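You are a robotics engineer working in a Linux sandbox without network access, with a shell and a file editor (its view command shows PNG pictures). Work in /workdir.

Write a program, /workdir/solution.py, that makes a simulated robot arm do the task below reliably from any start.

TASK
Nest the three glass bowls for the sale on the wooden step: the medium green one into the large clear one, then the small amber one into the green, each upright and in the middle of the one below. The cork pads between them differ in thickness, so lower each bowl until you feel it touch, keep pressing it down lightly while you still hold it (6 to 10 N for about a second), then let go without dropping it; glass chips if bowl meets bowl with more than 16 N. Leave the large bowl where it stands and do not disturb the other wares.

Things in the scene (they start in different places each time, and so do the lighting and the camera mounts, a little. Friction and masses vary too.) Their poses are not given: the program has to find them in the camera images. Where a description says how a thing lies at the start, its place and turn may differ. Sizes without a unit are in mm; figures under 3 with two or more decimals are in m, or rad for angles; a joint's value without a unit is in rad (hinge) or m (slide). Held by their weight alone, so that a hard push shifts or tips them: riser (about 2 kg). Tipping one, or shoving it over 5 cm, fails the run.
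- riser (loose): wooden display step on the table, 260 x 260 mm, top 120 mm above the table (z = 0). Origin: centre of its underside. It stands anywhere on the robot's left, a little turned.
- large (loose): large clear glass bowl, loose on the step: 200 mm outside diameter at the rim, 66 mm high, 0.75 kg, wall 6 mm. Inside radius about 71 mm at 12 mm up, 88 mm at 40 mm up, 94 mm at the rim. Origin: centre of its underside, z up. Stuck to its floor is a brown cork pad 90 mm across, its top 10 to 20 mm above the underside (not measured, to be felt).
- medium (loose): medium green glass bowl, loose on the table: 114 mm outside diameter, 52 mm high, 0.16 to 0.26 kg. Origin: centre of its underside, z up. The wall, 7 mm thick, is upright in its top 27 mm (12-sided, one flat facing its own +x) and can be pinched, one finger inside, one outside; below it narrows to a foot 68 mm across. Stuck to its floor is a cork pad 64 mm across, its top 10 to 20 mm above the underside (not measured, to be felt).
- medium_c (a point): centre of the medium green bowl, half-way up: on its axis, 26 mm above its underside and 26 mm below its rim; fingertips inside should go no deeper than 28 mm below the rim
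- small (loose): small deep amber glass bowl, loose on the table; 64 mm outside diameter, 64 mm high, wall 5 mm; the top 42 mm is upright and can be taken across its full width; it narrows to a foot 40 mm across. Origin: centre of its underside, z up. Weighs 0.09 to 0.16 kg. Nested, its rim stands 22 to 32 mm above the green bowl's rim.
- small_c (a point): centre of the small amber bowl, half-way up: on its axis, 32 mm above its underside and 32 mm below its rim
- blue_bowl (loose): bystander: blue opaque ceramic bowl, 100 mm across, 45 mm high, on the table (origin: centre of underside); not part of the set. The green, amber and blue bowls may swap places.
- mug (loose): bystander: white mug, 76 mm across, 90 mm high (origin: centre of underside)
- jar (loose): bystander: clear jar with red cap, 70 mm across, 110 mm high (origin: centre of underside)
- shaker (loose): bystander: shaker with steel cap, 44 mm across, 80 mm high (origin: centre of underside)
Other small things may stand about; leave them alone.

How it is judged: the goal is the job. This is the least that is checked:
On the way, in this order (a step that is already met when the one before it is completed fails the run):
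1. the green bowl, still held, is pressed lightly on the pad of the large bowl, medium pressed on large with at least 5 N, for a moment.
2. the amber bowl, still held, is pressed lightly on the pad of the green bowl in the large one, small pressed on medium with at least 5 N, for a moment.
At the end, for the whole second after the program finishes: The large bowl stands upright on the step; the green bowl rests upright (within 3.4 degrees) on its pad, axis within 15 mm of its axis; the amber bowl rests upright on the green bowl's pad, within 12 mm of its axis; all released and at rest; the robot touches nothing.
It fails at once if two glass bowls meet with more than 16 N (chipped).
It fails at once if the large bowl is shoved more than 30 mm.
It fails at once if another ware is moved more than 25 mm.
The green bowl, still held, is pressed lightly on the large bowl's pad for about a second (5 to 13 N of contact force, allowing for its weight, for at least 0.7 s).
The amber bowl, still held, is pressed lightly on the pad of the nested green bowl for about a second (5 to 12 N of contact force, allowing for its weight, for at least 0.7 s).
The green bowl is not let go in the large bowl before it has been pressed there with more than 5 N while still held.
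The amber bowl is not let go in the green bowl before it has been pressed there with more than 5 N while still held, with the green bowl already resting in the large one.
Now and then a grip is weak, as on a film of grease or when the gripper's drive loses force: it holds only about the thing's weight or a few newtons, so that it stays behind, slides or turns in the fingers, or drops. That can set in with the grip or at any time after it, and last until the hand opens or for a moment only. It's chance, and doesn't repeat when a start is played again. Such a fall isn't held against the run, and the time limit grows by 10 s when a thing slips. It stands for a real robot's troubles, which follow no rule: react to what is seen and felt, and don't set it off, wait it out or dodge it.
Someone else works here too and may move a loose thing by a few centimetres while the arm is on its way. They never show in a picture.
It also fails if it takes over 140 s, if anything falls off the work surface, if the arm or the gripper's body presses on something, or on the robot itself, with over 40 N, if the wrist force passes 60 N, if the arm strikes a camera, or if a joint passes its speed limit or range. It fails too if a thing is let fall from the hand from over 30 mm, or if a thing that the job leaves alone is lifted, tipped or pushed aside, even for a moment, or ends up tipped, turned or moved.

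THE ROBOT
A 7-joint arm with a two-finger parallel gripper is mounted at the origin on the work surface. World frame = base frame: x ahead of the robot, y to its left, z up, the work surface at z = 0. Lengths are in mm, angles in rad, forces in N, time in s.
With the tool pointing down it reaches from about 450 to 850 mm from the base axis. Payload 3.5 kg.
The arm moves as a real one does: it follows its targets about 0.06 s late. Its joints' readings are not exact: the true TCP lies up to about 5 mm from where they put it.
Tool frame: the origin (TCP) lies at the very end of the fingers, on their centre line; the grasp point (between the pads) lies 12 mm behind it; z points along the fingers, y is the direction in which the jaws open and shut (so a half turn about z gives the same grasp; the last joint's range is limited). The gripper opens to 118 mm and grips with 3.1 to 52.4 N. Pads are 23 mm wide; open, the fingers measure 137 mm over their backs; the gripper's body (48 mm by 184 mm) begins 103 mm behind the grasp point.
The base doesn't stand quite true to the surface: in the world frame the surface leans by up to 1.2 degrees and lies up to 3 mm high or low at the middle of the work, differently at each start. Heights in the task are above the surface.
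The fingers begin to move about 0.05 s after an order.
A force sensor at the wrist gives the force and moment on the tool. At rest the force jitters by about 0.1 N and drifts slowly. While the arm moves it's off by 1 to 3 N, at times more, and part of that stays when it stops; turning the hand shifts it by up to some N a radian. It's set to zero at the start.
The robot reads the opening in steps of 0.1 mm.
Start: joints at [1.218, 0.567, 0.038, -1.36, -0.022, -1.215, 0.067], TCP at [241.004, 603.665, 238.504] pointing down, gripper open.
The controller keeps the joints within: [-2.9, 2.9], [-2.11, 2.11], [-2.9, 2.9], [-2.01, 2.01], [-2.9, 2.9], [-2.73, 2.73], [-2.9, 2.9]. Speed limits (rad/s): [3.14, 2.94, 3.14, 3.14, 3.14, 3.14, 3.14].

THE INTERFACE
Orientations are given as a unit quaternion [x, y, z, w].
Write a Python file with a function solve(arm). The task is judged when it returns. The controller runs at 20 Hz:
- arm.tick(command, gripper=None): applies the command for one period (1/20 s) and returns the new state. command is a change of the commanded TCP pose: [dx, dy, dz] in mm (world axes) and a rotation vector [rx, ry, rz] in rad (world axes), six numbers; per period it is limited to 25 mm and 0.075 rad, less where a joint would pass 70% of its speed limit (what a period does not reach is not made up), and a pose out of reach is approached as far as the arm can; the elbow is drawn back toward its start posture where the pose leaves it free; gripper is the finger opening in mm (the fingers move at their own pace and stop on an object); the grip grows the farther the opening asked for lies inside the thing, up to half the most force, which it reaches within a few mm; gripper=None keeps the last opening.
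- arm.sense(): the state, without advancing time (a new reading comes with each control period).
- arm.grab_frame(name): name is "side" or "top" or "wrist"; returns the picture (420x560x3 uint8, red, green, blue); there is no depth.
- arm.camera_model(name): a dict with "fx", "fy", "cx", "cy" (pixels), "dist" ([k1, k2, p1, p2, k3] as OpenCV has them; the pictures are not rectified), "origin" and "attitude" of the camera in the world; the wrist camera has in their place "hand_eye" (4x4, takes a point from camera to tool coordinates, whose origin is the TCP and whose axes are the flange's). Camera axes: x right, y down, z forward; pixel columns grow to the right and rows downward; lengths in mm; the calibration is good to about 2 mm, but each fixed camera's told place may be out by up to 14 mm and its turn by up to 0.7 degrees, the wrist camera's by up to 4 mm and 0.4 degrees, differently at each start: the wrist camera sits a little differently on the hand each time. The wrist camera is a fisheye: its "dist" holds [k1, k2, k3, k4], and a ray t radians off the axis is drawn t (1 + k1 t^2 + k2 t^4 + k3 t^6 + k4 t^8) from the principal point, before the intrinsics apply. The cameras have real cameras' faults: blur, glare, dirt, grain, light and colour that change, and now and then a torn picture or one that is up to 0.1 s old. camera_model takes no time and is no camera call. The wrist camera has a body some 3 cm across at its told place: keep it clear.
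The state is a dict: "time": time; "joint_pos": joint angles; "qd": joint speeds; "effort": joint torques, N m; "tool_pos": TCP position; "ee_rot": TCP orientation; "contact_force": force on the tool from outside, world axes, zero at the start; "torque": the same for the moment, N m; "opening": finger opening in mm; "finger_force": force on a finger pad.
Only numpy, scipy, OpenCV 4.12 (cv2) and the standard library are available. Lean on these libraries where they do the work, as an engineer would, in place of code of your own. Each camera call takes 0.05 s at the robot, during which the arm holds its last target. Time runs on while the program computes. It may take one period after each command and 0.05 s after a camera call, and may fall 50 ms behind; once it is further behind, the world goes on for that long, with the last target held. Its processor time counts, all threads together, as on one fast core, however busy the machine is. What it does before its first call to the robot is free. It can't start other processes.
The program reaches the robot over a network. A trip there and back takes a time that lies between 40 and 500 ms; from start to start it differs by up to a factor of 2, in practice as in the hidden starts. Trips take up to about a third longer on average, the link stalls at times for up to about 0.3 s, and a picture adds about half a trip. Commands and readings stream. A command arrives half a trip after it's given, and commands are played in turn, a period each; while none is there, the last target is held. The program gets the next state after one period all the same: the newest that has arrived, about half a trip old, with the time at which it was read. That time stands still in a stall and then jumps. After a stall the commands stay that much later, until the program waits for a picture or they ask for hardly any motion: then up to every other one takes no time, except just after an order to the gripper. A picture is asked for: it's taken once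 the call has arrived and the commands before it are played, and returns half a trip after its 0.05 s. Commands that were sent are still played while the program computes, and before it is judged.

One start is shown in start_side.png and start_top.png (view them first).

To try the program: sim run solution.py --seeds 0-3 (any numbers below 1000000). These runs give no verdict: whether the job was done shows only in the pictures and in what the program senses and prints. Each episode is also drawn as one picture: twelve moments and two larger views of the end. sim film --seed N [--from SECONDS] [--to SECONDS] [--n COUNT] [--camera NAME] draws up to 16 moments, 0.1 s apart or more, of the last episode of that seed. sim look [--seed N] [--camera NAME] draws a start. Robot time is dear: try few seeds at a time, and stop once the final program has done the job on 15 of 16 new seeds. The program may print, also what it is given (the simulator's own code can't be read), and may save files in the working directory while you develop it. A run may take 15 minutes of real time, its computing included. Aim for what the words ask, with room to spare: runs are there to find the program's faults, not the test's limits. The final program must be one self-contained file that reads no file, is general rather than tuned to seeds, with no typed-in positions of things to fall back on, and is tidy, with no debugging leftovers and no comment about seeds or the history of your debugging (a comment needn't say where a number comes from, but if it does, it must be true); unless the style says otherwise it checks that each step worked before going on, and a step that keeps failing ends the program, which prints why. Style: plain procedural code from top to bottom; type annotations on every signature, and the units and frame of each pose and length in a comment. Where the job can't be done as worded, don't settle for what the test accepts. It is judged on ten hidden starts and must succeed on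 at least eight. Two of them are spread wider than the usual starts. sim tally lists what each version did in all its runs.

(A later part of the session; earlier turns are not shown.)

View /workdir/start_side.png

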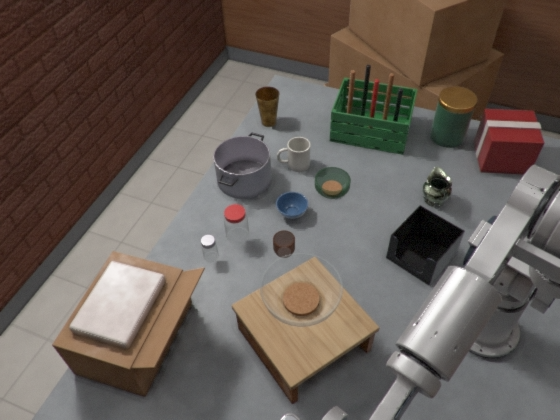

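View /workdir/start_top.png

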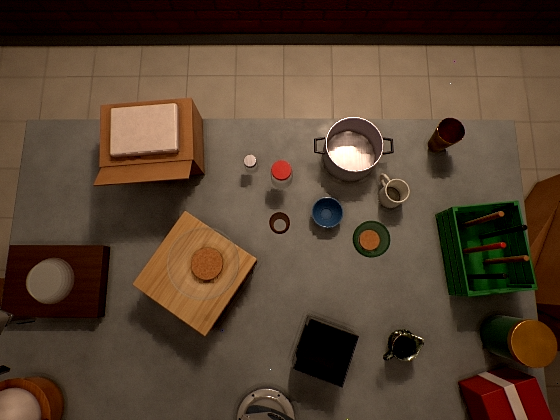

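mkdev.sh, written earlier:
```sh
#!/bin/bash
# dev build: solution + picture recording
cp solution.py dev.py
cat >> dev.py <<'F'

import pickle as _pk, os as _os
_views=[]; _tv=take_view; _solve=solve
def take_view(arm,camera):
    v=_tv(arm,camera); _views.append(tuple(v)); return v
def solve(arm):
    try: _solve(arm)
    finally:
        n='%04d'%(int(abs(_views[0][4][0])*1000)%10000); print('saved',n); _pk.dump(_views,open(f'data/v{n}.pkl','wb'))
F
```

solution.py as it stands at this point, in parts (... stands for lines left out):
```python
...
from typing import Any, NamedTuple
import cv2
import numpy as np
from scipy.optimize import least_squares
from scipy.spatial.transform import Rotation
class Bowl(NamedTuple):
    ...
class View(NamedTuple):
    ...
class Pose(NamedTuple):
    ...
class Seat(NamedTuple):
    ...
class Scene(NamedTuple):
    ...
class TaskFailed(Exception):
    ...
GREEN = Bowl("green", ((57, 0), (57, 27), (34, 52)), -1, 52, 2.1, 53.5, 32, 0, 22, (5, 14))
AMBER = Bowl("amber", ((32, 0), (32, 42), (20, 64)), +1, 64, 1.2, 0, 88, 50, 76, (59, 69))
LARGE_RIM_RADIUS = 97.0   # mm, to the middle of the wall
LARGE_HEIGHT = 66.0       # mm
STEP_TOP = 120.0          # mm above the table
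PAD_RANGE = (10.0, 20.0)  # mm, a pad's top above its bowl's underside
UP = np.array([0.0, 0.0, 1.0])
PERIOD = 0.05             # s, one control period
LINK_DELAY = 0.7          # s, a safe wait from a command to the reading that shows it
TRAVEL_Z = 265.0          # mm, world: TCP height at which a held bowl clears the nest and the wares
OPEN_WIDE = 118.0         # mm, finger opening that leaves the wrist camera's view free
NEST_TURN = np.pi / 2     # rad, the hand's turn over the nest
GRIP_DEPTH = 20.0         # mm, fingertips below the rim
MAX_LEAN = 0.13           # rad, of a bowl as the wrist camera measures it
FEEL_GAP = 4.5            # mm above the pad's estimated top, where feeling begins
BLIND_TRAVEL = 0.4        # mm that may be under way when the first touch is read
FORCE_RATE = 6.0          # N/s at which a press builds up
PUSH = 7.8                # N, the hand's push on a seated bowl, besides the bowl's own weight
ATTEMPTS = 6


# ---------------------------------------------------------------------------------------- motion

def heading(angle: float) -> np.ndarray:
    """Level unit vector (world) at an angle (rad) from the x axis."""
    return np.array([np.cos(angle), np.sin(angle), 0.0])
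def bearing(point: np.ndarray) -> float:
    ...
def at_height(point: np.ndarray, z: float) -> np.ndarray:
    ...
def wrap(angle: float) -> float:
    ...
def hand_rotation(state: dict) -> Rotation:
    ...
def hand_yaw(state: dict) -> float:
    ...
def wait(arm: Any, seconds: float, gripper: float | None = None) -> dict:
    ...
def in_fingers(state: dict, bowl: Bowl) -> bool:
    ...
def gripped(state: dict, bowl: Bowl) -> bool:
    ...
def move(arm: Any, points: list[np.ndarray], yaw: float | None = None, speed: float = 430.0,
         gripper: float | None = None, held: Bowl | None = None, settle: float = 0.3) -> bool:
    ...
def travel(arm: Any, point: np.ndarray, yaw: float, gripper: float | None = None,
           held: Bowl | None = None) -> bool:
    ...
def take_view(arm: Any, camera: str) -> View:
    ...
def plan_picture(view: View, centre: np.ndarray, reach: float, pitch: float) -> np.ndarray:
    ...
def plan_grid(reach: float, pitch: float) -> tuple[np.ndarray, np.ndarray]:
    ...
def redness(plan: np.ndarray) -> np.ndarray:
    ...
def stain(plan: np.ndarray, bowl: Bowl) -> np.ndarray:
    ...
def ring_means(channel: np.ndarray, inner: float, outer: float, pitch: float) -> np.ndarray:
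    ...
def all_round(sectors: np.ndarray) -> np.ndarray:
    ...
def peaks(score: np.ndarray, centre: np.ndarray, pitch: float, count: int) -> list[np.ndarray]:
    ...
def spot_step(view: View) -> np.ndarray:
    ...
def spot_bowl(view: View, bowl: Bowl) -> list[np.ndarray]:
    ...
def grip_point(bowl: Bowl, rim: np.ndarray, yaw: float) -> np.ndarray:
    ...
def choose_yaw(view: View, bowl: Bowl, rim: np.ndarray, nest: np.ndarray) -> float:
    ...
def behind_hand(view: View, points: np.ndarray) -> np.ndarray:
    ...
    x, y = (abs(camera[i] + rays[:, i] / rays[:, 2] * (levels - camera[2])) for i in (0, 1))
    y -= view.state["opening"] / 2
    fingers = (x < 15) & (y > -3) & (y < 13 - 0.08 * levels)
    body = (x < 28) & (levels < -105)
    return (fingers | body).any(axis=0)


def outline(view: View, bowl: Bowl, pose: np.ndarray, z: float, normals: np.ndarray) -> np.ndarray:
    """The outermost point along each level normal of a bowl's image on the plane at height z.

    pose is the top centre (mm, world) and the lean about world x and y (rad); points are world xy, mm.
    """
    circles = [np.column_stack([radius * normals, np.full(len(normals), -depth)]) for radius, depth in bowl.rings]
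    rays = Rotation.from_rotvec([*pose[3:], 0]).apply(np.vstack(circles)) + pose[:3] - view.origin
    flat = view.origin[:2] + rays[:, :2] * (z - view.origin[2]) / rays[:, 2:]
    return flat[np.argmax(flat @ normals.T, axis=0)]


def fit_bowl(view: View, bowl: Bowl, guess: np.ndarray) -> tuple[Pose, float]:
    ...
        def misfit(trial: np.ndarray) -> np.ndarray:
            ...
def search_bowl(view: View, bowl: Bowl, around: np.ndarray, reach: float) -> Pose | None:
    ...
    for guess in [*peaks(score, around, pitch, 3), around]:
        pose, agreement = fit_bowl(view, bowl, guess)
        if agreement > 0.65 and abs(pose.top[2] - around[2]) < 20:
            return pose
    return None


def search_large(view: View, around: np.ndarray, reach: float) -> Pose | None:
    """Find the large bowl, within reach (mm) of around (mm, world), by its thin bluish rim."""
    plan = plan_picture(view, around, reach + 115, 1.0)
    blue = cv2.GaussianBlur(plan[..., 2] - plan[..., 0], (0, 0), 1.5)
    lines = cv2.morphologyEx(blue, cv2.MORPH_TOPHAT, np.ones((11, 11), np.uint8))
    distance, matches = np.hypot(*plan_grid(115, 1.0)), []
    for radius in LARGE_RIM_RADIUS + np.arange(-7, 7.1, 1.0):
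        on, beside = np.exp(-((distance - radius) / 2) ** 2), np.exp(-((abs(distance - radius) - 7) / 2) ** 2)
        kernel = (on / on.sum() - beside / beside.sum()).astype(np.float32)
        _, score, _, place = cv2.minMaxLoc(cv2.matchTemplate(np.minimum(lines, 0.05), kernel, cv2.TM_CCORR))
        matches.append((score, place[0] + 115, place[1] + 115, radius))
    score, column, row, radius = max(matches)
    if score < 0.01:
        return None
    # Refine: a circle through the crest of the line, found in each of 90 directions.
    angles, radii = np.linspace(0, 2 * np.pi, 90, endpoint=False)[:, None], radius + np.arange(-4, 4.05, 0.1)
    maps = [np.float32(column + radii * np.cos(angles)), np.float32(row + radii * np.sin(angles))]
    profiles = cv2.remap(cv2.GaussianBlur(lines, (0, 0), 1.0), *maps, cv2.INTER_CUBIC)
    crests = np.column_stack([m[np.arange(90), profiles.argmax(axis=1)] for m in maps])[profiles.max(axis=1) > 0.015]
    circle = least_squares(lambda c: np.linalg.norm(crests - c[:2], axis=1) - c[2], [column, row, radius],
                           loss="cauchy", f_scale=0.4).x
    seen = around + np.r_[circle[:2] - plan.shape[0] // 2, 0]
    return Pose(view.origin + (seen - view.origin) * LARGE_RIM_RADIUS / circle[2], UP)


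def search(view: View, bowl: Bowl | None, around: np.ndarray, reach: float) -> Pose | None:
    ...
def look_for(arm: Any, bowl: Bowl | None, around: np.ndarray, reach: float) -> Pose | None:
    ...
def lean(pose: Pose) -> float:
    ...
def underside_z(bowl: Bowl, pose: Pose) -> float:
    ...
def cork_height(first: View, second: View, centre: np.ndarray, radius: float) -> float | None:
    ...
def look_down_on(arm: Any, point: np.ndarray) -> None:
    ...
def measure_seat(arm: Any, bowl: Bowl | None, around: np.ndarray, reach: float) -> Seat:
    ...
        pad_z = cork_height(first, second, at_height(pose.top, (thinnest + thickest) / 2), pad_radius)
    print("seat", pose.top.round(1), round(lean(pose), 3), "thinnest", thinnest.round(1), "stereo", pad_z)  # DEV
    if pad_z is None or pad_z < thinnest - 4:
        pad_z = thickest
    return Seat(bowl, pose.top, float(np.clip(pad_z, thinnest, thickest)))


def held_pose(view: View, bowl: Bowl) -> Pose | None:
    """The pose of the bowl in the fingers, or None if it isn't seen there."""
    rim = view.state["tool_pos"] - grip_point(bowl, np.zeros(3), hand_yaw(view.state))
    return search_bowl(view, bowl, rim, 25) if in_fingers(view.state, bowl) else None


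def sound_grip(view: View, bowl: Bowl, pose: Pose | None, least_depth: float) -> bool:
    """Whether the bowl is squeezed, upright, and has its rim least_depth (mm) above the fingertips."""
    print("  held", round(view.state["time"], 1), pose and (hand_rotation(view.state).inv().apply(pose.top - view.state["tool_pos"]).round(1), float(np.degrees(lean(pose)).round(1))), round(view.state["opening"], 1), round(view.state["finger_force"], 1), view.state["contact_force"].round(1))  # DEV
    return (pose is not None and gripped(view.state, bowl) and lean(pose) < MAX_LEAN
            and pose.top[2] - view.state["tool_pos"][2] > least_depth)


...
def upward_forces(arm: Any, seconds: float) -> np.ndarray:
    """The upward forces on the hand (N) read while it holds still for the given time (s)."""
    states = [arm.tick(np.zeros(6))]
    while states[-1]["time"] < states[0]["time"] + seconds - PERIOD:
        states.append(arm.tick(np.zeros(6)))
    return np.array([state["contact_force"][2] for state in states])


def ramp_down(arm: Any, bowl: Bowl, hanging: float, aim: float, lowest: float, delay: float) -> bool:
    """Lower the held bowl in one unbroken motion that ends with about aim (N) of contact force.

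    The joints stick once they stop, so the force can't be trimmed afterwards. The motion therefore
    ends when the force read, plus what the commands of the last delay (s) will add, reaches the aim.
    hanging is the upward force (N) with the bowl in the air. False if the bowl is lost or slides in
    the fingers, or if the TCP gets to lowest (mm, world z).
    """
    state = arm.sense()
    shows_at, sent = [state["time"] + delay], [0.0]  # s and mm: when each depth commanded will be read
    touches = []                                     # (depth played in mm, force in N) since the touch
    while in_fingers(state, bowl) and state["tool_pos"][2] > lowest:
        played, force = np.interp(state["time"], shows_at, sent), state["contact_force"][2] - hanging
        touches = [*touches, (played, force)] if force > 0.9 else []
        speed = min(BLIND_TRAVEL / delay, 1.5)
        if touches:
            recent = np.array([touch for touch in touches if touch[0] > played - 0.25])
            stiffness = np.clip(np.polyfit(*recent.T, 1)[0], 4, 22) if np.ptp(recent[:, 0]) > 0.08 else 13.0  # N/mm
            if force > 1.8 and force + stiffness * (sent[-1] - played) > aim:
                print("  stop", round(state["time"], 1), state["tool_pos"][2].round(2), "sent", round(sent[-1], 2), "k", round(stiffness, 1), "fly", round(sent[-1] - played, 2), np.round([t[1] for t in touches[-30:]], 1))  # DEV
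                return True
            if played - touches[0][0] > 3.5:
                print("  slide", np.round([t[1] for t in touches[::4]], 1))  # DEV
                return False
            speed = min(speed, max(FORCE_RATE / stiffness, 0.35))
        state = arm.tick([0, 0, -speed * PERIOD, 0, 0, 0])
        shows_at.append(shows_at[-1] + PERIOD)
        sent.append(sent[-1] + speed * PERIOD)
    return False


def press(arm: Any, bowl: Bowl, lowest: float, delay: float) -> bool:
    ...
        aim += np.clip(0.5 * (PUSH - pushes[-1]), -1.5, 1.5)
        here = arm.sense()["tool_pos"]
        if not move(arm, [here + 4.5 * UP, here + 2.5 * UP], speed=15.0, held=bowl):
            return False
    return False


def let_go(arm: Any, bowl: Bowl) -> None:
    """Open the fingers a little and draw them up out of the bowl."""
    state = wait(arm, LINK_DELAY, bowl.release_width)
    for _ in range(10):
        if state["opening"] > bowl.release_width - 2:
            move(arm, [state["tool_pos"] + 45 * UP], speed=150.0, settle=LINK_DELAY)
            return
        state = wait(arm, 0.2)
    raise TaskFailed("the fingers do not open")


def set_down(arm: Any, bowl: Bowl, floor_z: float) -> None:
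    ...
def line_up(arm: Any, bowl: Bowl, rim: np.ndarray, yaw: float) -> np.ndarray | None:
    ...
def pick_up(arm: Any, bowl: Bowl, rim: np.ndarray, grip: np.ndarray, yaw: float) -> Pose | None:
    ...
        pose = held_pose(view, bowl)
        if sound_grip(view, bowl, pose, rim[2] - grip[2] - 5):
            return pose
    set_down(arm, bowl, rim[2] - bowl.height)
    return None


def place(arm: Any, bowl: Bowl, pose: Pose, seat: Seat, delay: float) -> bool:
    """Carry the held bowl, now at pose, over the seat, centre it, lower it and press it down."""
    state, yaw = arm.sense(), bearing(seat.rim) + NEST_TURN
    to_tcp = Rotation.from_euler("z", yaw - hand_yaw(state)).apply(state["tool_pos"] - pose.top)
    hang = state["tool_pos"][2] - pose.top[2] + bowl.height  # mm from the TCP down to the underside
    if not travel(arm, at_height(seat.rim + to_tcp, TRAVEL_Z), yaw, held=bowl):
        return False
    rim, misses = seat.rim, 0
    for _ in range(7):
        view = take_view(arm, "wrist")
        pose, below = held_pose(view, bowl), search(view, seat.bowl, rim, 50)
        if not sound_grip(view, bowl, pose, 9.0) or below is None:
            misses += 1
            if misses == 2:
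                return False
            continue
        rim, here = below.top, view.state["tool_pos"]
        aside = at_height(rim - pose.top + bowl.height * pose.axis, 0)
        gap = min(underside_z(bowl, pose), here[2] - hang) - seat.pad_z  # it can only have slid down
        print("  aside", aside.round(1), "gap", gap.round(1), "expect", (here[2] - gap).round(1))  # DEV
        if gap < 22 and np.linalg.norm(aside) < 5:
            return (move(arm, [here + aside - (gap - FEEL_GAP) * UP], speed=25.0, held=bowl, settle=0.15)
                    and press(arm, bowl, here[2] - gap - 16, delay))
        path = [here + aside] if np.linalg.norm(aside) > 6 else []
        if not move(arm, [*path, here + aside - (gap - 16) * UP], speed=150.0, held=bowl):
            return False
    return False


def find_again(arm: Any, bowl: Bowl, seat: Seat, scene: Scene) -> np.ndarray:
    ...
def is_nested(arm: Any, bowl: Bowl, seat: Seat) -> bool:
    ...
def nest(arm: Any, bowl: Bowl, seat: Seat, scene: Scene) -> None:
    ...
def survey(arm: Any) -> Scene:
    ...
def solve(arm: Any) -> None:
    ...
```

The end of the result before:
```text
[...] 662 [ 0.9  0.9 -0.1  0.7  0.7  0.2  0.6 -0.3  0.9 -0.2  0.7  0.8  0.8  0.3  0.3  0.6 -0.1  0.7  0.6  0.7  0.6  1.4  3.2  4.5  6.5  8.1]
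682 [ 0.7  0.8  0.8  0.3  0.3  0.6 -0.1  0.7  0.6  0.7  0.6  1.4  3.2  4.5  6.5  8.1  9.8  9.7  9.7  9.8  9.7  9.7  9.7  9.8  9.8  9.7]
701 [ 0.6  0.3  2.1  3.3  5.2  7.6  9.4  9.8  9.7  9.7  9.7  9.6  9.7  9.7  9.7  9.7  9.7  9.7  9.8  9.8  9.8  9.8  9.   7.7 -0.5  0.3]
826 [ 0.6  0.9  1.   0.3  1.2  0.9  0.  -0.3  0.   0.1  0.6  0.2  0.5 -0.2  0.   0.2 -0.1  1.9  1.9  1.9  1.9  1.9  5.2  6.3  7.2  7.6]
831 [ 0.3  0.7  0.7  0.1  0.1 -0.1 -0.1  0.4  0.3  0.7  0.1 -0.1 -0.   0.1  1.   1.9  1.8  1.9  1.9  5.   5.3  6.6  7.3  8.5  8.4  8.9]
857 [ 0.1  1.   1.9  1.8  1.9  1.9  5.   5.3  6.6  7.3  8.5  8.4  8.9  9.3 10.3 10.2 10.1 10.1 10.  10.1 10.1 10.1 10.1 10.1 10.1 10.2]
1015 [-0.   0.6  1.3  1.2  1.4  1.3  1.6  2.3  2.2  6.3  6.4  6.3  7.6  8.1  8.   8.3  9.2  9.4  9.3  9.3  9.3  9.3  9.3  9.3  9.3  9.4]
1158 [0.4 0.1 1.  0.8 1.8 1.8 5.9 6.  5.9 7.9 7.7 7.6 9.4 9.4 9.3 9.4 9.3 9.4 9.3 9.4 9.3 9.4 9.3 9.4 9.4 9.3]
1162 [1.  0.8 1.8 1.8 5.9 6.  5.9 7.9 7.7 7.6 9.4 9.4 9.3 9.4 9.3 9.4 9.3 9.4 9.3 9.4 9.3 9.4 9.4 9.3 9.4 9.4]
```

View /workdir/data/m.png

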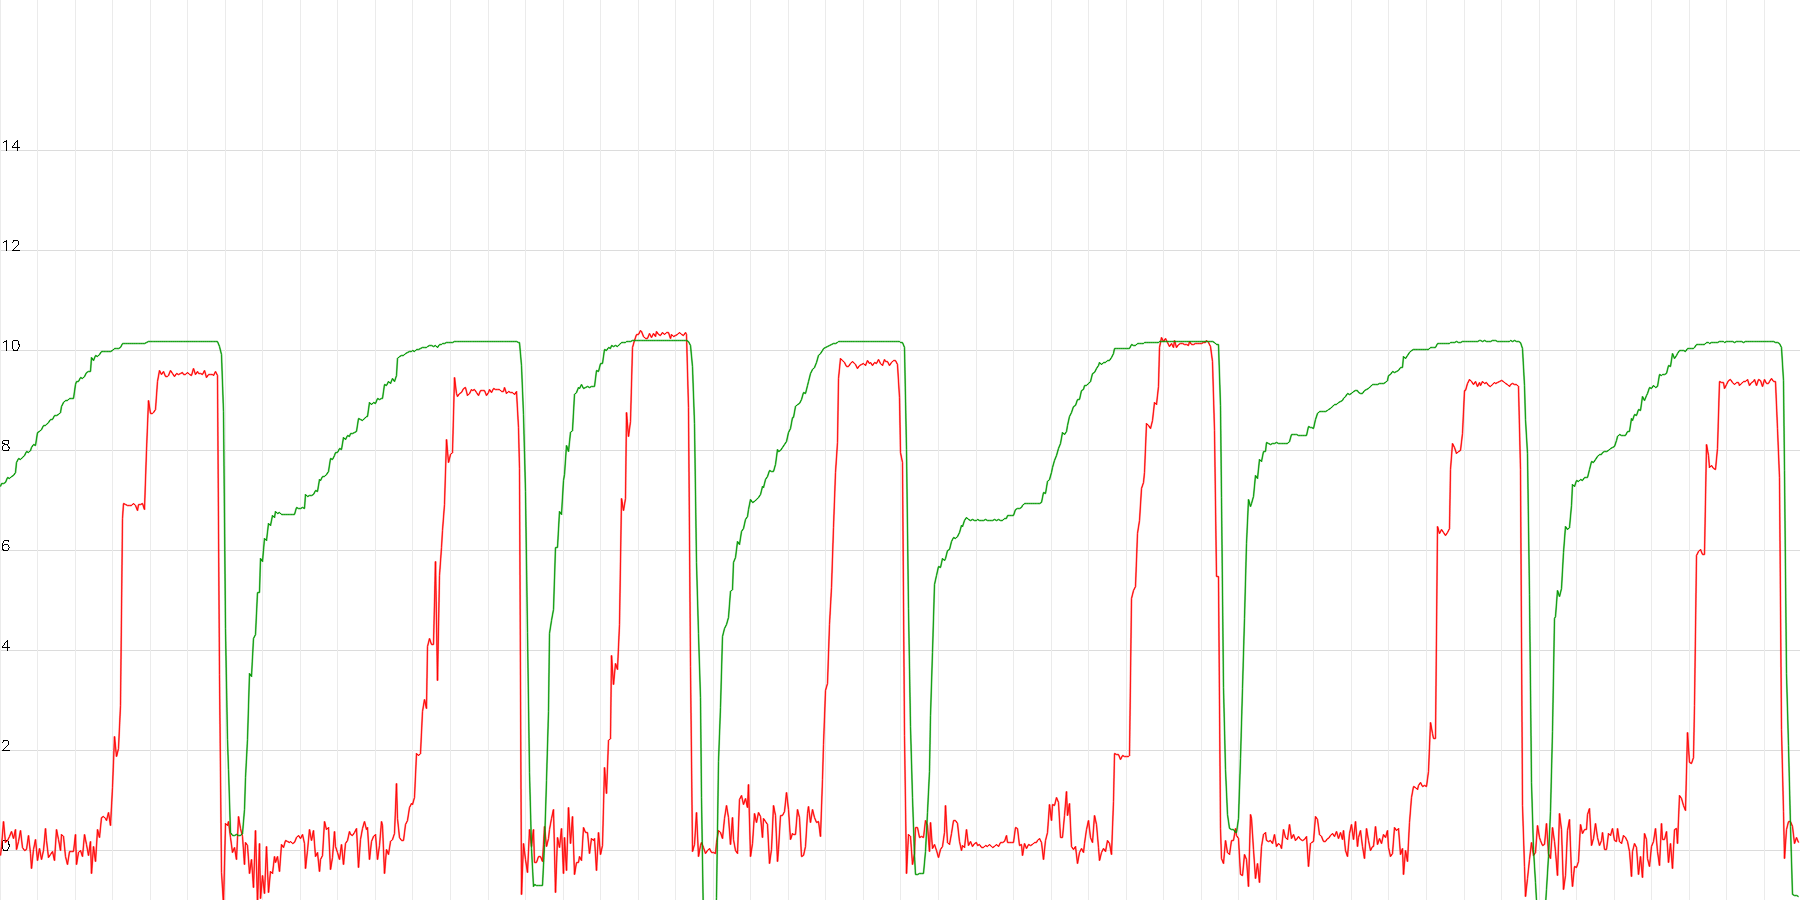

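```bash
cd /workdir; cat > t5.py <<'E'
import pickle,numpy as np,cv2,glob
from solution import *
T=[]
def N(a): lo,hi=np.percentile(a,[1,99]); return cv2.cvtColor(np.clip((a-lo)/(hi-lo)*255,0,255).astype(np.uint8),cv2.COLOR_GRAY2BGR)
for f in ('8985','9972','9084'):
    V=[View(*v) for v in pickle.load(open(f'data/v{f}.pkl','rb'))]
    V=[v for v in V if v.state and in_fingers(v.state,AMBER)][:3]; R=[];R2=[]
    for v in V[1:]:
        c=v.state['tool_pos']+20*UP; p=plan_picture(v,c,70,.4); im=np.clip((np.exp(p)-20)*1.4,0,255).astype(np.uint8)[...,::-1].copy()
        a=np.linspace(0,2*np.pi,90,endpoint=False); n=np.c_[np.cos(a),np.sin(a)]; o=outline(v,AMBER,np.r_[c,0,0],c[2],n); h=behind_hand(v,np.c_[o,np.full(90,c[2])])
        for q,k in zip((o-c[:2])/.4+175,h): cv2.circle(im,tuple(q.astype(int).tolist()),1,(0,0,255) if k else (0,255,255),-1)
        R+=[im,N(stain(p,AMBER))]
    T.append(np.hstack(R))
cv2.imwrite('data/m.png',np.vstack(T))
E
python3 t5.py
```

View /workdir/data/m.png

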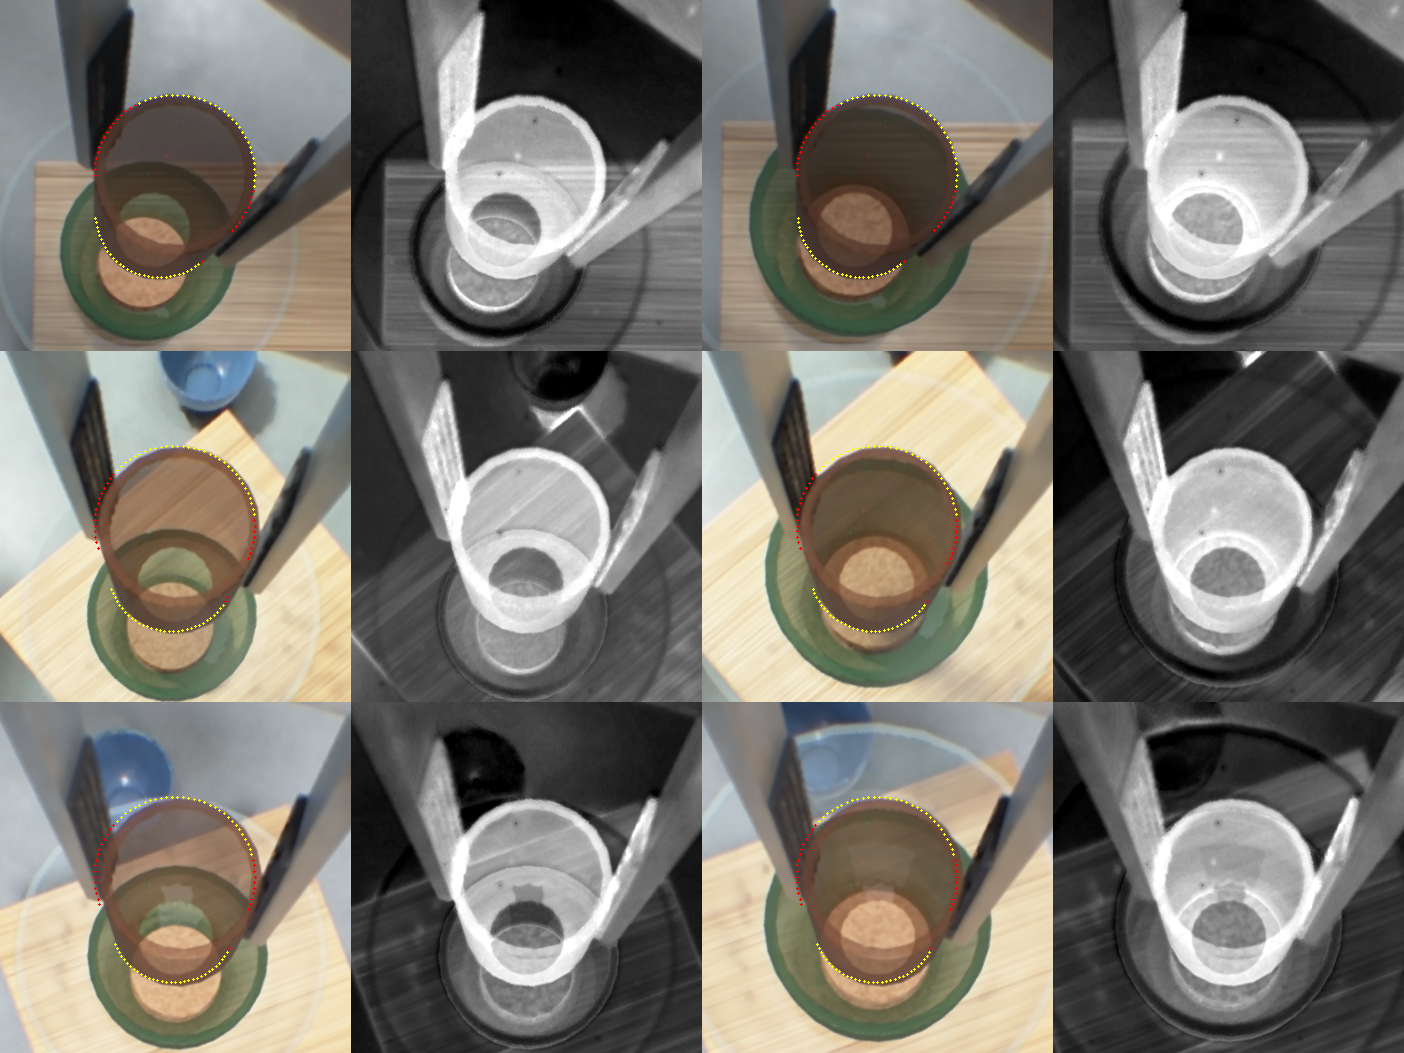

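```bash
cd /workdir; python3 - <<'E'
s=open('solution.py').read()
def rep(a,b,new):
    global s
    i=s.index(a); j=s.index(b,i); s=s[:i]+new+s[j:]
rep('def outline(','def search_large','''def outline(view: View, bowl: Bowl, pose: Pose, z: float) -> np.ndarray:
    """The outermost points (mm, world xy) along the NORMALS of a bowl's image on the level plane at z (mm)."""
    circles = [np.column_stack([radius * NORMALS, np.full(len(NORMALS), -depth)]) for radius, depth in bowl.rings]
    rays = Rotation.from_rotvec(np.cross(UP, pose.axis)).apply(np.vstack(circles)) + pose.top - view.origin
    flat = view.origin[:2] + rays[:, :2] * (z - view.origin[2]) / rays[:, 2:]
    return flat[np.argmax(flat @ NORMALS.T, axis=0)]


def fit_bowl(view: View, bowl: Bowl, guess: Pose, spans: tuple[float, ...]) -> tuple[Pose, float]:
    """Fit a bowl's outline to the nearby edges, once for each span (mm) searched on both sides of it.

    Returns the pose and the share of the visible outline that lies on an edge.
    """
    pitch, z = 0.5, guess.top[2]
    picture = cv2.GaussianBlur(stain(plan_picture(view, guess.top, bowl.rings[0][0] + 45, pitch), bowl), (0, 0), 1.2)

    def find_edges(pose: Pose, span: float) -> tuple[np.ndarray, np.ndarray, np.ndarray]:
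        """For each normal: the edge's distance (mm) from the outline, if it is visible, and if it is clear."""
        points, offsets = outline(view, bowl, pose, z), np.arange(-span, span + 0.1, 0.25)
        pixels = (points[:, None] + offsets[:, None] * NORMALS[:, None] - guess.top[:2]) / pitch + len(picture) // 2
        profiles = cv2.remap(picture, pixels.astype(np.float32), None, cv2.INTER_LINEAR)
        falls = cv2.GaussianBlur(-np.gradient(profiles, 0.25, axis=1), (5, 1), 0)
        visible = ~behind_hand(view, np.column_stack([points, np.full(len(points), z)]))
        return offsets[falls.argmax(axis=1)], visible, visible & (falls.max(axis=1) > 0.012)

    def as_pose(values: np.ndarray) -> Pose:
        """The pose for a rim centre (mm, world) followed by the axis's world x and y."""
        axis = np.r_[values[3:], 1.0]
        return Pose(values[:3], axis / np.linalg.norm(axis))

    def reached(pose: Pose) -> np.ndarray:
        """How far (mm) the outline reaches along each normal."""
        return (outline(view, bowl, pose, z) * NORMALS).sum(axis=1)

    pose = guess
    for span in spans:
        distances, _, clear = find_edges(pose, span)
        if clear.sum() < 20:
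            return pose, 0.0
        edges, start = reached(pose) + distances, np.r_[pose.top, pose.axis[:2] / pose.axis[2]]
        lean_cost = 100.0 if span > 8 else 2.0  # it may lean only once it is roughly in place
        fit = least_squares(lambda step: np.r_[(reached(as_pose(start + step)) - edges)[clear], lean_cost * step[3:]],
                            np.zeros(5), loss="soft_l1" if span > 5 else "cauchy", f_scale=span / 6,
                            x_scale=[1, 1, 3, 0.02, 0.02], max_nfev=20, ftol=1e-4)
        pose = as_pose(start + fit.x)
    distances, visible, clear = find_edges(pose, 2.5)
    return pose, (clear & (abs(distances) < 0.9)).sum() / max(visible.sum(), 25)


def search_bowl(view: View, bowl: Bowl, around: np.ndarray, reach: float) -> Pose | None:
    """Find a bowl whose rim centre is within reach (mm) of around (mm, world), at about its height."""
    radius, pitch = bowl.rings[0][0], 2.0
    channel = stain(plan_picture(view, around, reach + radius + 15, pitch), bowl)
    contrast = ring_means(channel, radius - 10, radius - 2, pitch) - ring_means(channel, radius + 4, radius + 12, pitch)
    score = np.sort(contrast, axis=0)[1:5].mean(axis=0)
    score[np.hypot(*plan_grid(reach + radius + 15, pitch)) > reach] -= 10
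    best, best_agreement = None, 0.65
    for guess in [*peaks(score, around, pitch, 3), around]:
        for spans in (WIDE_SPANS, NARROW_SPANS):
            pose, agreement = fit_bowl(view, bowl, Pose(guess, UP), spans)
            if agreement > best_agreement and abs(pose.top[2] - around[2]) < 20:
                best, best_agreement = pose, agreement
            if best_agreement > 0.93:
                return best
    return best


''')
s=s.replace('''    angles, radii = np.linspace(0, 2 * np.pi, 90, endpoint=False)[:, None], radius + np.arange(-4, 4.05, 0.1)
    maps = [np.float32(column + radii * np.cos(angles)), np.float32(row + radii * np.sin(angles))]
''','''    radii = radius + np.arange(-4, 4.05, 0.1)
    maps = [np.float32(column + radii * NORMALS[:, :1]), np.float32(row + radii * NORMALS[:, 1:])]
''').replace("m[np.arange(90), profiles.argmax(axis=1)] for m in maps])[profiles.max(axis=1) > 0.015]","m[np.arange(len(m)), profiles.argmax(axis=1)] for m in maps])\n    crests = crests[profiles.max(axis=1) > 0.015]").replace("found in each of 90 directions","found along each normal")
s=s.replace('''ATTEMPTS = 6
''','''DITHER = 2.8              # mm, well inside the play that the joints' friction leaves the commands
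ATTEMPTS = 6

NORMALS = np.array([[np.cos(a), np.sin(a)] for a in np.radians(np.arange(0, 360, 4))])  # world xy
WIDE_SPANS = (10.0, 6.0, 4.0, 2.5)  # mm searched on each side of an outline, fit after fit
NARROW_SPANS = (3.5, 2.5, 2.5)
''')
rep('def held_pose','def sound_grip','''def moved_with_hand(pose: Pose, then: dict, now: dict) -> Pose:
    """Where a thing fixed in the hand is in one state, given its pose in an earlier one."""
    turn = hand_rotation(now) * hand_rotation(then).inv()
    return Pose(now["tool_pos"] + turn.apply(pose.top - then["tool_pos"]), turn.apply(pose.axis))


def held_pose(view: View, bowl: Bowl, expected: Pose | None = None) -> Pose | None:
    """The pose of the bowl in the fingers, or None if it isn't seen there.

    The expected pose stands as long as the picture bears it out.
    """
    if not in_fingers(view.state, bowl):
        return None
    if expected is not None:
        for spans in ((), NARROW_SPANS):
            pose, agreement = fit_bowl(view, bowl, expected, spans)
            print("   track", spans, round(agreement, 2))  # DEV
            if agreement > 0.75:
                return pose
    rim = view.state["tool_pos"] - grip_point(bowl, np.zeros(3), hand_yaw(view.state))
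    return search_bowl(view, bowl, rim, 25)


''')
s=s.replace('''        pose, below = held_pose(view, bowl), search(view, seat.bowl, rim, 50)
''','''        pose = held_pose(view, bowl, moved_with_hand(picked, state, view.state))
        below = search(view, seat.bowl, rim, 50)
''').replace('''def place(arm: Any, bowl: Bowl, pose: Pose,''','''def place(arm: Any, bowl: Bowl, picked: Pose,''').replace("held bowl, now at pose,","held bowl, now at the pose picked,").replace('''.apply(state["tool_pos"] - pose.top)
    hang = state["tool_pos"][2] - pose.top[2]''','''.apply(state["tool_pos"] - picked.top)
    hang = state["tool_pos"][2] - picked.top[2]''')
rep('def ramp_down','def let_go','''def ramp_down(arm: Any, bowl: Bowl, hanging: float, lowest: float, delay: float) -> bool:
    """Lower the held bowl slowly until it is pushed onto the pad with about PUSH.

    At this speed the joints would stick and then jump by several newtons. So the command, which
    rests DITHER above its true depth, dips to that depth every other period: the joints follow in
    small steps. It stops when the force read, plus what the commands of the last delay (s) will add,
    is enough. hanging is the upward force (N) with the bowl in the air. False if the bowl is lost
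    or slides in the fingers, or if the TCP gets to lowest (mm, world z).
    """
    state = arm.sense()
    shows_at, sent = [state["time"] + delay], [0.0]  # s and mm: when each depth commanded will be read
    touches = []                                     # (depth played in mm, force in N) since the touch
    while in_fingers(state, bowl) and state["tool_pos"][2] > lowest:
        played, force = np.interp(state["time"], shows_at, sent), state["contact_force"][2] - hanging
        touches = [*touches, (played, force)] if force > 1.3 else []
        speed = min(BLIND_TRAVEL / delay, 1.2)  # mm/s
        if touches:
            recent = np.array([touch for touch in touches if touch[0] > played - 0.4])
            stiffness = np.clip(np.polyfit(*recent.T, 1)[0], 4, 16) if np.ptp(recent[:, 0]) > 0.15 else 13.0  # N/mm
            if force > 2.5 and sent[-1] > 0.2 and force + stiffness * (sent[-1] - played) > PUSH + bowl.weight:
                print("  stop", round(state["time"], 1), state["tool_pos"][2].round(2), "sent", round(sent[-1], 2), "k", round(stiffness, 1), "fly", round(sent[-1] - played, 2), np.round([t[1] for t in touches[-16:]], 1), state["contact_force"][:2].round(1))  # DEV
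                return True
            if played - touches[0][0] > 3.5:
                print("  slide", np.round([t[1] for t in touches[::2]], 1))  # DEV
                return False
            speed = min(speed, FORCE_RATE / stiffness)
        advance = 2 * speed * PERIOD
        arm.tick([0, 0, -DITHER - advance, 0, 0, 0])
        state = arm.tick([0, 0, DITHER, 0, 0, 0])
        shows_at.append(shows_at[-1] + 2 * PERIOD)
        sent.append(sent[-1] + advance)
    return False


def press(arm: Any, bowl: Bowl, lowest: float, delay: float) -> bool:
    """Feel for the pad with the held bowl and press it there with 6 to 10 N for about a second.

    lowest (mm, world z) bounds the TCP; delay (s) is the link's.
    """
    wait(arm, delay)
    hanging = np.median(upward_forces(arm, 0.25))
    arm.tick([0, 0, DITHER, 0, 0, 0])
    for _ in range(7):
        if not ramp_down(arm, bowl, hanging, lowest, delay):
            return False
        pushes = upward_forces(arm, delay + 0.15)[-2:] - hanging - bowl.weight
        if 6.2 < pushes.mean() < 9.8:
            pushes = upward_forces(arm, 0.6) - hanging - bowl.weight
        print("  then", (pushes + bowl.weight).round(1), arm.sense()["contact_force"].round(1))  # DEV
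        if len(pushes) > 2 and 6 < pushes.min() and pushes.max() < 10 and in_fingers(arm.sense(), bowl):
            print(f"{bowl.name} bowl pressed down with {pushes.mean():.1f} N besides its weight")
            return True
        if pushes[-1] > PUSH:  # too hard: lift it clear and come down again
            for rise in [1.2] * 6 + [0.0] * 4 + [-0.6] * 6:
                arm.tick([0, 0, rise, 0, 0, 0])
            wait(arm, delay)
    return False


''')
open('solution.py','w').write(s)
E
./mkdev.sh; sim run dev.py --seeds 12-15
```

```text
seed 12: stopped at 150.01 s: out of time (150.01 s, 4.26 s of it while the program computed)
  peaks (forces smoothed over 0.04 s; joint_speed as a share of its limit): {'wrist_N': 14.07, 'joint_speed': 0.29}
  printed:
    delay 0.47553333333333325 [0.6834 0.5833 0.575 ]
      cork 0.98 0.07
    seat [430.6 300.5 179.5] 0.0 thinnest 123.5 stereo 133.85538351200535
    green [ 443. -187.   52.] turn 2.3
      see 12.1 [ 439.5 -190.9   52.3] 0.4
      see 13.8 [ 440.6 -190.8   53.3] 0.4
      held 16.6 (array([ -2.8, -53.7, -20.4]), 1.4) 6.9 26.2 [ 0.  -0.1 -1.7]
       track () 0.96
      held 21.1 (array([ -2.8, -53.7, -20.4]), 1.4) 6.9 26.2 [-0.1 -0.2 -1.8]
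      aside [0.4 0.3 0. ] gap 98.4 expect 165.8
       track () 1.0
      held 23.0 (array([ -2.8, -53.7, -20.4]), 1.4) 6.9 26.2 [ 0.2 -0.4 -1.8]
      aside [1.7 1.2 0. ] gap 15.5 expect 165.8
      stop 34.9 164.47 sent 8.45 k 9.0 fly 0.33 [1.7 2.2 2.6 3.1 4.3 4.2 5.7 6.1 7. ] [-0.4  1.3]
      then [10.9 10.9 10.9 10.9 11.  11.  11.  11.  10.7 10.4 10.5 10.5 10.5] [0.  0.7 8.9]
    green bowl pressed down with 8.7 N besides its weight
    green bowl stands 3.3 mm from the middle
      lean 1.5 floor 131.7
      cork 0.96 0.23
    seat [432.6 302.3 183.5] 0.028 thinnest 141.5 stereo 149.55366737239365
    amber [ 596. -241.   64.] turn -0.1
      see 48.1 [ 597.  -243.7   65.9] 0.2
      see 49.8 [ 597.  -243.9   66.9] 0.6
      held 52.8 (array([  0. ,  -0.6, -20. ]), 1.0) 63.0 26.2 [ 0.2  0.8 -0.8]
       track () 1.0
      held 58.0 (array([  0. ,  -0.6, -20. ]), 0.9) 63.0 26.2 [ 0.2 -0.4 -0.9]
      aside [2.  0.6 0. ] gap 71.8 expect 193.9
       track () 1.0
      held 59.6 (array([  0. ,  -0.6, -20. ]), 0.9) 63.0 26.2 [-0.1 -0.1 -0.6]
      aside [0.3 0.4 0. ] gap 15.1 expect 193.9
      stop 70.1 193.51 sent 7.12 k 13.0 fly 0.29 [1.4 1.5 2.7 3.6 3.4 5.7] [0.1 1.7]
      then [7.4 5.8] [-1.5  0.4  5. ]
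      stop 71.9 193.38 sent 0.62 k 9.5 fly 0.32 [5.8 5.6 5.7 5.5 5.4 3.3 3.3 3.9 5.4 6.1 6.9 9.1] [-0.3  1.1]
      then [11.8 11.6] [-0.1  2.1 10.8]
      stop 77.8 193.41 sent 3.12 k 16.0 fly 0.25 [1.8 4.2 4.  7.4] [-0.9 -0.3]
      then [10.6 10.6 10.6 10.5 10.6 10.6 10.5 10.6 10.5 10.5 10.5 10.5] [-1.8 -0.7  9.7]
    amber bowl pressed down with 9.4 N besides its weight
    amber bowl stands 1.7 mm from the middle
      lean 7.9 floor 149.5
    amber [434. 303. 213.] turn 1.6
      see 87.5 [433.6 304.1 213.3] 1.7
      see 89.1 [433.5 304.3 213.7] 2.0
      held 92.1 (array([ -2.3,  -0.4, -18.2]), 1.4) 63.3 26.2 [-0.  -0.2 -1. ]
       track () 1.0
      held 94.0 (array([ -2.3,  -0.4, -18.2]), 1.2) 63.3 26.2 [-0.3 -0.2 -1.2]
      aside [-1.1 -1.9  0. ] gap 69.8 expect 195.7
       track () 0.98
      held 95.5 (array([ -2.3,  -0.4, -18.2]), 1.4) 63.3 26.2 [-0.  -0.4 -0.9]
      aside [2.4 0.9 0. ] gap 15.0 expect 195.8
      stop 108.1 194.07 sent 8.92 k 13.0 fly 0.41 [3.9] [-0.3 -0.6]
      then [9.3 9.3 9.3 9.4 9.3 9.3 9.4 9.3 9.4 9.3 9.3 9.3 9.3] [-1.2 -1.2  8.5]
    amber bowl pressed down with 8.1 N besides its weight
    amber bowl stands 1.0 mm from the middle
      lean 9.3 floor 151.4
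    amber [433. 303. 213.] turn 1.6
      see 117.6 [433.  302.8 213.6] 1.9
      see 119.0 [433.1 302.8 213.5] 1.6
      held 121.9 (array([-3.5, -1. , -6.2]), 3.3) 62.1 26.2 [ 0.  -0.5 -1. ]
      held 122.7 (array([-5. , -1.2, -5. ]), 5.4) 62.1 26.2 [ 0.1 -0.4 -1.1]
    amber bowl was not gripped properly
    amber [433. 303. 213.] turn 1.6
      see 128.8 [433.4 301.6 213. ] 1.7
      see 130.1 [434.  301.5 213.6] 1.7
      held 133.0 (array([ -2.4,  -0.8, -18.3]), 2.9) 62.2 26.2 [-0.   0.  -0.9]
       track () 1.0
      held 134.9 (array([ -2.4,  -0.8, -18.3]), 2.8) 62.2 26.2 [ 0.2 -0.3 -1. ]
      aside [ 1.  -4.3  0. ] gap 69.5 expect 196.1
       track () 1.0
      held 136.4 (array([ -2.4,  -0.8, -18.3]), 2.7) 62.2 26.2 [ 0.3 -0.3 -1.1]
      aside [0.2 1.4 0. ] gap 14.2 expect 196.1
    saved 8985
seed 13: ran (76.33 s, 1.23 s of it while the program computed)
  peaks (forces smoothed over 0.04 s; joint_speed as a share of its limit): {'wrist_N': 15.92, 'joint_speed': 0.31}; upsets: ['medium was moved 32 mm at 10.5 s']
  printed:
    delay 0.3811333333333333 [0.4083 0.5917 0.4417]
      cork 0.98 0.02
    seat [524.2 142.3 185.5] 0.0 thinnest 129.5 stereo 137.47509541432112
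    green [ 665. -193.   52.] turn -0.5
      see 13.0 [ 631.4 -227.1   51.2] 1.6
      see 15.3 [ 631.9 -225.6   51.6] 0.8
      held 18.0 (array([  1.8, -50.9, -20.2]), 1.1) 6.9 26.1 [ 1.6  0.9 -2.2]
       track () 1.0
      held 23.3 (array([  1.8, -50.9, -20.2]), 1.4) 6.9 26.1 [ 0.6 -0.7 -2.8]
      aside [2.1 2.1 0. ] gap 96.0 expect 170.1
       track () 1.0
      held 25.2 (array([  1.8, -50.9, -20.2]), 1.0) 6.9 26.1 [ 0.3 -0.4 -2.1]
      aside [0.7 0.1 0. ] gap 14.7 expect 169.7
      stop 33.4 170.11 sent 6.75 k 4.9 fly 0.38 [1.8 2.5 3.  3.1 4.  4.4 4.9 5.7 6.1 6.5 7.  7.1 8. ] [ 2.  -0.9]
      then [8. 8.] [ 0.6 -0.8  5.8]
      stop 34.4 169.72 sent 0.23 k 13.0 fly 0.17 [8.  8.1 8.1 8.1 9.5 9.6] [ 1.7 -0.7]
      then [8.7 8.7 8.8 8.7 8.7 8.7 8.7 8.7 8.6 8.7 8.7 8.7] [ 1.1 -0.3  6.5]
    green bowl pressed down with 6.6 N besides its weight
    green bowl stands 4.0 mm from the middle
      lean 1.2 floor 136.1
      cork 0.98 0.47
    seat [528.1 143.8 188.1] 0.018 thinnest 146.1 stereo 152.88834303846454
    amber [ 461. -427.   64.] turn 2.3
      see 45.7 [ 453.6 -433.6   60.8] 0.9
      see 47.2 [ 454.  -433.8   62. ] 0.9
      held 49.9 (array([ -0.4,   2.3, -19.3]), 1.5) 62.2 26.2 [-0.  -0.3 -1.2]
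       track () 1.0
      held 54.5 (array([ -0.4,   2.3, -19.3]), 1.4) 62.2 26.2 [ 0.3 -0.3 -1.3]
      aside [ 1.5 -0.7  0. ] gap 68.0 expect 198.0
       track () 1.0
      held 55.9 (array([ -0.4,   2.3, -19.3]), 1.6) 62.2 26.2 [ 0.3 -0.7 -1.3]
      aside [ 0.1 -0.5  0. ] gap 14.5 expect 198.1
      stop 65.3 198.02 sent 7.96 k 12.9 fly 0.27 [3.1 4.4 5.8] [ 1.4 -0.7]
      then [12.8 12.3] [ 0.4 -0.5 11.4]
      stop 70.1 198.02 sent 3.03 k 16.0 fly 0.3 [2.3 3.8 5.8] [-0.8 -0.5]
      then [9.2 9.2 9.1 9.1 9.1 9.1 9.2 9.1 9.2 9.1 9.2 9.2 9. ] [-0.9 -1.8  8.1]
    amber bowl pressed down with 7.9 N besides its weight
    amber bowl stands 1.7 mm from the middle
      lean 0.8 floor 153.3
    the bowls are nested
    saved 9084
seed 14: ran (77.88 s, 1.18 s of it while the program computed)
  peaks (forces smoothed over 0.04 s; joint_speed as a share of its limit): {'wrist_N': 7.8, 'joint_speed': 0.28}
  printed:
    delay 0.5644666666666666 [0.7167 0.8583 0.6917]
      cork 0.95 0.48
    seat [533.2 278.5 178.9] 0.0 thinnest 122.9 stereo 133.71751450261797
    green [ 530. -190.   52.] turn 0.3
      see 14.1 [ 519.7 -196.5   51.8] 0.8
      see 16.0 [ 519.6 -196.4   51.2] 0.7
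      held 19.1 (array([ -2.6, -52.4, -20.5]), 0.2) 6.9 26.2 [-0.1  0.2 -2.7]
       track () 1.0
      held 24.0 (array([ -2.6, -52.4, -20.5]), 0.5) 6.9 26.2 [ 0.2 -0.1 -2.5]
      aside [ 0.6 -0.7  0. ] gap 100.0 expect 164.7
       track () 1.0
      held 26.1 (array([ -2.6, -52.4, -20.5]), 0.4) 6.9 26.2 [ 0.1 -0.2 -2.6]
      aside [2.7 1.3 0. ] gap 15.6 expect 164.6
      stop 36.9 165.34 sent 6.32 k 7.4 fly 0.33 [1.5 2.  1.9 2.6 3.3 3.9 4.5 4.9 5.  5.6 6.1 6.5 7.6] [0.2 0.6]
      then [10.3 10.2 10.1 10.  10.1 10.1  9.9 10.1  9.9  9.9  9.9  9.9] [0.5 1.4 7.3]
    green bowl pressed down with 7.9 N besides its weight
    green bowl stands 4.1 mm from the middle
      lean 1.2 floor 131.2
      cork 0.93 0.22
    seat [536.5 280.5 183.7] 0.022 thinnest 141.7 stereo 151.77721730597608
    amber [ 368. -241.   64.] turn 1.5
      see 49.4 [ 364.3 -252.3   58.9] 0.7
      see 51.2 [ 366.2 -251.9   61.8] 0.4
      held 54.1 (array([ -0.1,   1.1, -20.2]), 1.3) 63.4 26.2 [-0.   0.  -1.8]
       track () 1.0
      held 58.7 (array([ -0.1,   1.1, -20.2]), 1.3) 63.4 26.2 [ 0.3 -0.  -1.6]
      aside [-0.9  0.2  0. ] gap 68.3 expect 196.0
       track () 0.98
      held 60.2 (array([ -0.1,   1.1, -20.2]), 1.3) 63.4 26.2 [ 0.2  0.  -1.5]
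      aside [-0.6  1.8  0. ] gap 15.9 expect 196.0
      stop 71.0 196.33 sent 6.12 k 15.9 fly 0.24 [1.4 2.1 2.2 3.9 4.7 7.3] [-0.4 -0.6]
      then [8.5 8.5 8.6 8.6 8.5 8.5 8.4 8.6 8.6 8.5 8.6 8.6] [-1.2 -0.8  7.2]
    amber bowl pressed down with 7.3 N besides its weight
    amber bowl stands 2.0 mm from the middle
      lean 5.4 floor 150.8
    the bowls are nested
    saved 7445
seed 15: stopped at 160.01 s: out of time (160.01 s, 2.67 s of it while the program computed)
  peaks (forces smoothed over 0.04 s; joint_speed as a share of its limit): {'wrist_N': 11.35, 'joint_speed': 0.32}
  printed:
    delay 0.5588666666666666 [0.7    0.7667 0.7083]
      cork 0.98 0.22
    seat [427.  331.4 186.4] 0.0 thinnest 130.4 stereo 138.21565759948606
    green [ 464. -130.   52.] turn 1.2
      see 12.9 [ 453.3 -126.8   49.2] 0.8
      see 14.6 [ 454.7 -125.8   49.4] 0.9
      held 17.6 (array([  2. , -56.8, -19.5]), 0.5) 6.9 26.1 [ 0.1 -0.3 -1.7]
       track () 0.53
       track (3.5, 2.5, 2.5) 1.0
      held 22.2 (array([  1.5, -57.1, -16.6]), 0.4) 6.9 26.2 [-1.  -0.2 -1.9]
      aside [ 0.5 -1.8  0. ] gap 90.6 expect 173.8
       track () 0.53
       track (3.5, 2.5, 2.5) 1.0
      held 24.1 (array([  1.7, -57. , -16.4]), 0.6) 6.9 26.2 [-0.7 -0.1 -1.9]
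      aside [1.9 2.  0. ] gap 14.9 expect 174.0
      stop 33.0 176.33 sent 5.01 k 11.2 fly 0.38 [1.3 1.4 2.  2.1 3.  4.2 4.4 5.4 5.9] [-1.3  0.6]
      then [8.  7.9] [-2.  -0.2  6. ]
      stop 34.3 176.21 sent 0.23 k 13.0 fly 0.23 [7.9 7.7 7.7 7.6 7.6 7.6] [-2.1 -0.2]
      then [13.3 10.8] [-3.2 -1.7  8.9]
      stop 41.3 176.28 sent 3.41 k 9.1 fly 0.39 [1.3 2.1 3.4 3.8 3.3 5.6 5.8 5.9 6.4] [-0.7 -0.1]
      then [9.5 9.4 9.4 9.4 9.4 9.4 9.4 9.4 9.4 9.5 9.4] [-1.2 -0.2  7.5]
    green bowl pressed down with 7.3 N besides its weight
    green bowl stands 2.4 mm from the middle
      lean 0.2 floor 139.4
      cork 0.98 0.19
    seat [430.  330.5 191.4] 0.004 thinnest 149.4 stereo 150.68047762875534
    amber [ 341. -277.   64.] turn 1.6
      see 53.8 [ 333.  -272.8   55. ] 0.9
      see 55.3 [ 334.2 -272.8   56.6] 0.8
      held 58.4 (array([ 0.7, -3.6, -3.9]), 0.7) 62.2 4.7 [ 0.2 -0.3 -0.2]
      held 59.2 (array([ 0.6, -3.6, -3.6]), 0.8) 62.2 4.7 [ 0.1 -0.2 -0.3]
    amber bowl was not gripped properly
    amber [ 334. -273.   57.] turn 1.6
      see 64.8 [ 331.6 -269.8   55.1] 1.0
      see 66.2 [ 332.2 -270.6   56. ] 0.9
      held 69.2 (array([ -0.7,  -4. , -20. ]), 2.7) 62.2 26.2 [ 0.2 -0.2 -1.3]
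       track () 0.99
      held 74.2 (array([ -0.7,  -4. , -20. ]), 2.5) 62.2 26.2 [-0.9 -0.  -1.2]
      aside [ 1.6 -4.   0. ] gap 69.3 expect 195.5
       track () 0.99
      held 76.0 (array([ -0.7,  -4. , -20. ]), 2.6) 62.2 26.2 [-1.1  0.1 -0.6]
      aside [0.4 2.6 0. ] gap 14.5 expect 195.5
      stop 91.3 193.61 sent 9.59 k 14.9 fly 0.32 [3.4 3.5 4.2 6.6] [-2.  -0.3]
      then [10.7 10.6 10.6 10.6 10.7 10.7 10.7 10.7 10.7 10.7 10.6 10.7] [-2.  -0.1  9.8]
    amber bowl pressed down with 9.5 N besides its weight
    amber bowl stands 2.7 mm from the middle
      lean 12.1 floor 151.4
    amber [432. 328. 215.] turn 1.8
      see 101.3 [431.3 330.3 214. ] 0.9
      see 102.8 [431.8 329.9 214.1] 0.8
      held 105.7 (array([ -0.8,  -3.6, -17.2]), 0.8) 64.2 26.2 [-1.2 -0.  -1. ]
       track () 0.99
      held 107.7 (array([ -0.8,  -3.6, -17.2]), 0.8) 64.2 26.2 [-1.  -0.  -0.7]
      aside [-1.1 -0.8  0. ] gap 68.0 expect 197.7
       track () 0.97
      held 109.4 (array([ -0.8,  -3.6, -17.2]), 0.8) 64.2 26.2 [-0.8 -0.  -0.9]
      aside [1.2 0.4 0. ] gap 14.2 expect 197.7
      stop 123.2 196.82 sent 8.61 k 13.0 fly 0.38 [2.2 2.3 4.9] [-0.9 -0.3]
      then [10.9 11.1 11.  11.  11.  11.  11.  10.9 11.  11.  11.  10.9] [-1.8 -1.2 10. ]
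    amber bowl pressed down with 9.8 N besides its weight
    amber bowl stands 2.0 mm from the middle
      lean 10.9 floor 150.8
    amber [431. 329. 215.] turn 1.8
      see 132.8 [430.7 330.5 213.9] 0.9
      see 134.4 [431.1 330.1 214. ] 0.6
      held 137.4 (array([ -1.5,  -3.8, -16.7]), 2.3) 64.0 26.2 [-0.9  0.  -1.1]
       track () 1.0
      held 139.4 (array([ -1.5,  -3.8, -16.7]), 2.3) 64.0 26.2 [-0.7  0.  -1. ]
      aside [-0.1 -2.4  0. ] gap 66.6 expect 198.7
       track () 0.97
      held 141.2 (array([ -1.5,  -3.8, -16.7]), 2.3) 64.0 26.2 [-0.8  0.2 -0.7]
      aside [1.2 0.7 0. ] gap 14.3 expect 198.7
      stop 156.8 196.38 sent 9.72 k 12.6 fly 0.36 [1.8 2.3 2.3 3.2 3.8 5.6] [-1.6 -0.7]
      then [9.5 9.4 9.6 9.5 9.5 9.5 9.5 9.5 9.5 9.5 9.5 9.5] [-1.8 -1.   8.3]
    amber bowl pressed down with 8.3 N besides its weight
    saved 0304
seed 12 drawn, picture: /workdir/pics/film_17_12.png
seed 13 drawn, picture: /workdir/pics/film_17_13.png
seed 14 drawn, picture: /workdir/pics/film_17_14.png
seed 15 drawn, picture: /workdir/pics/film_17_15.png
4 run
```

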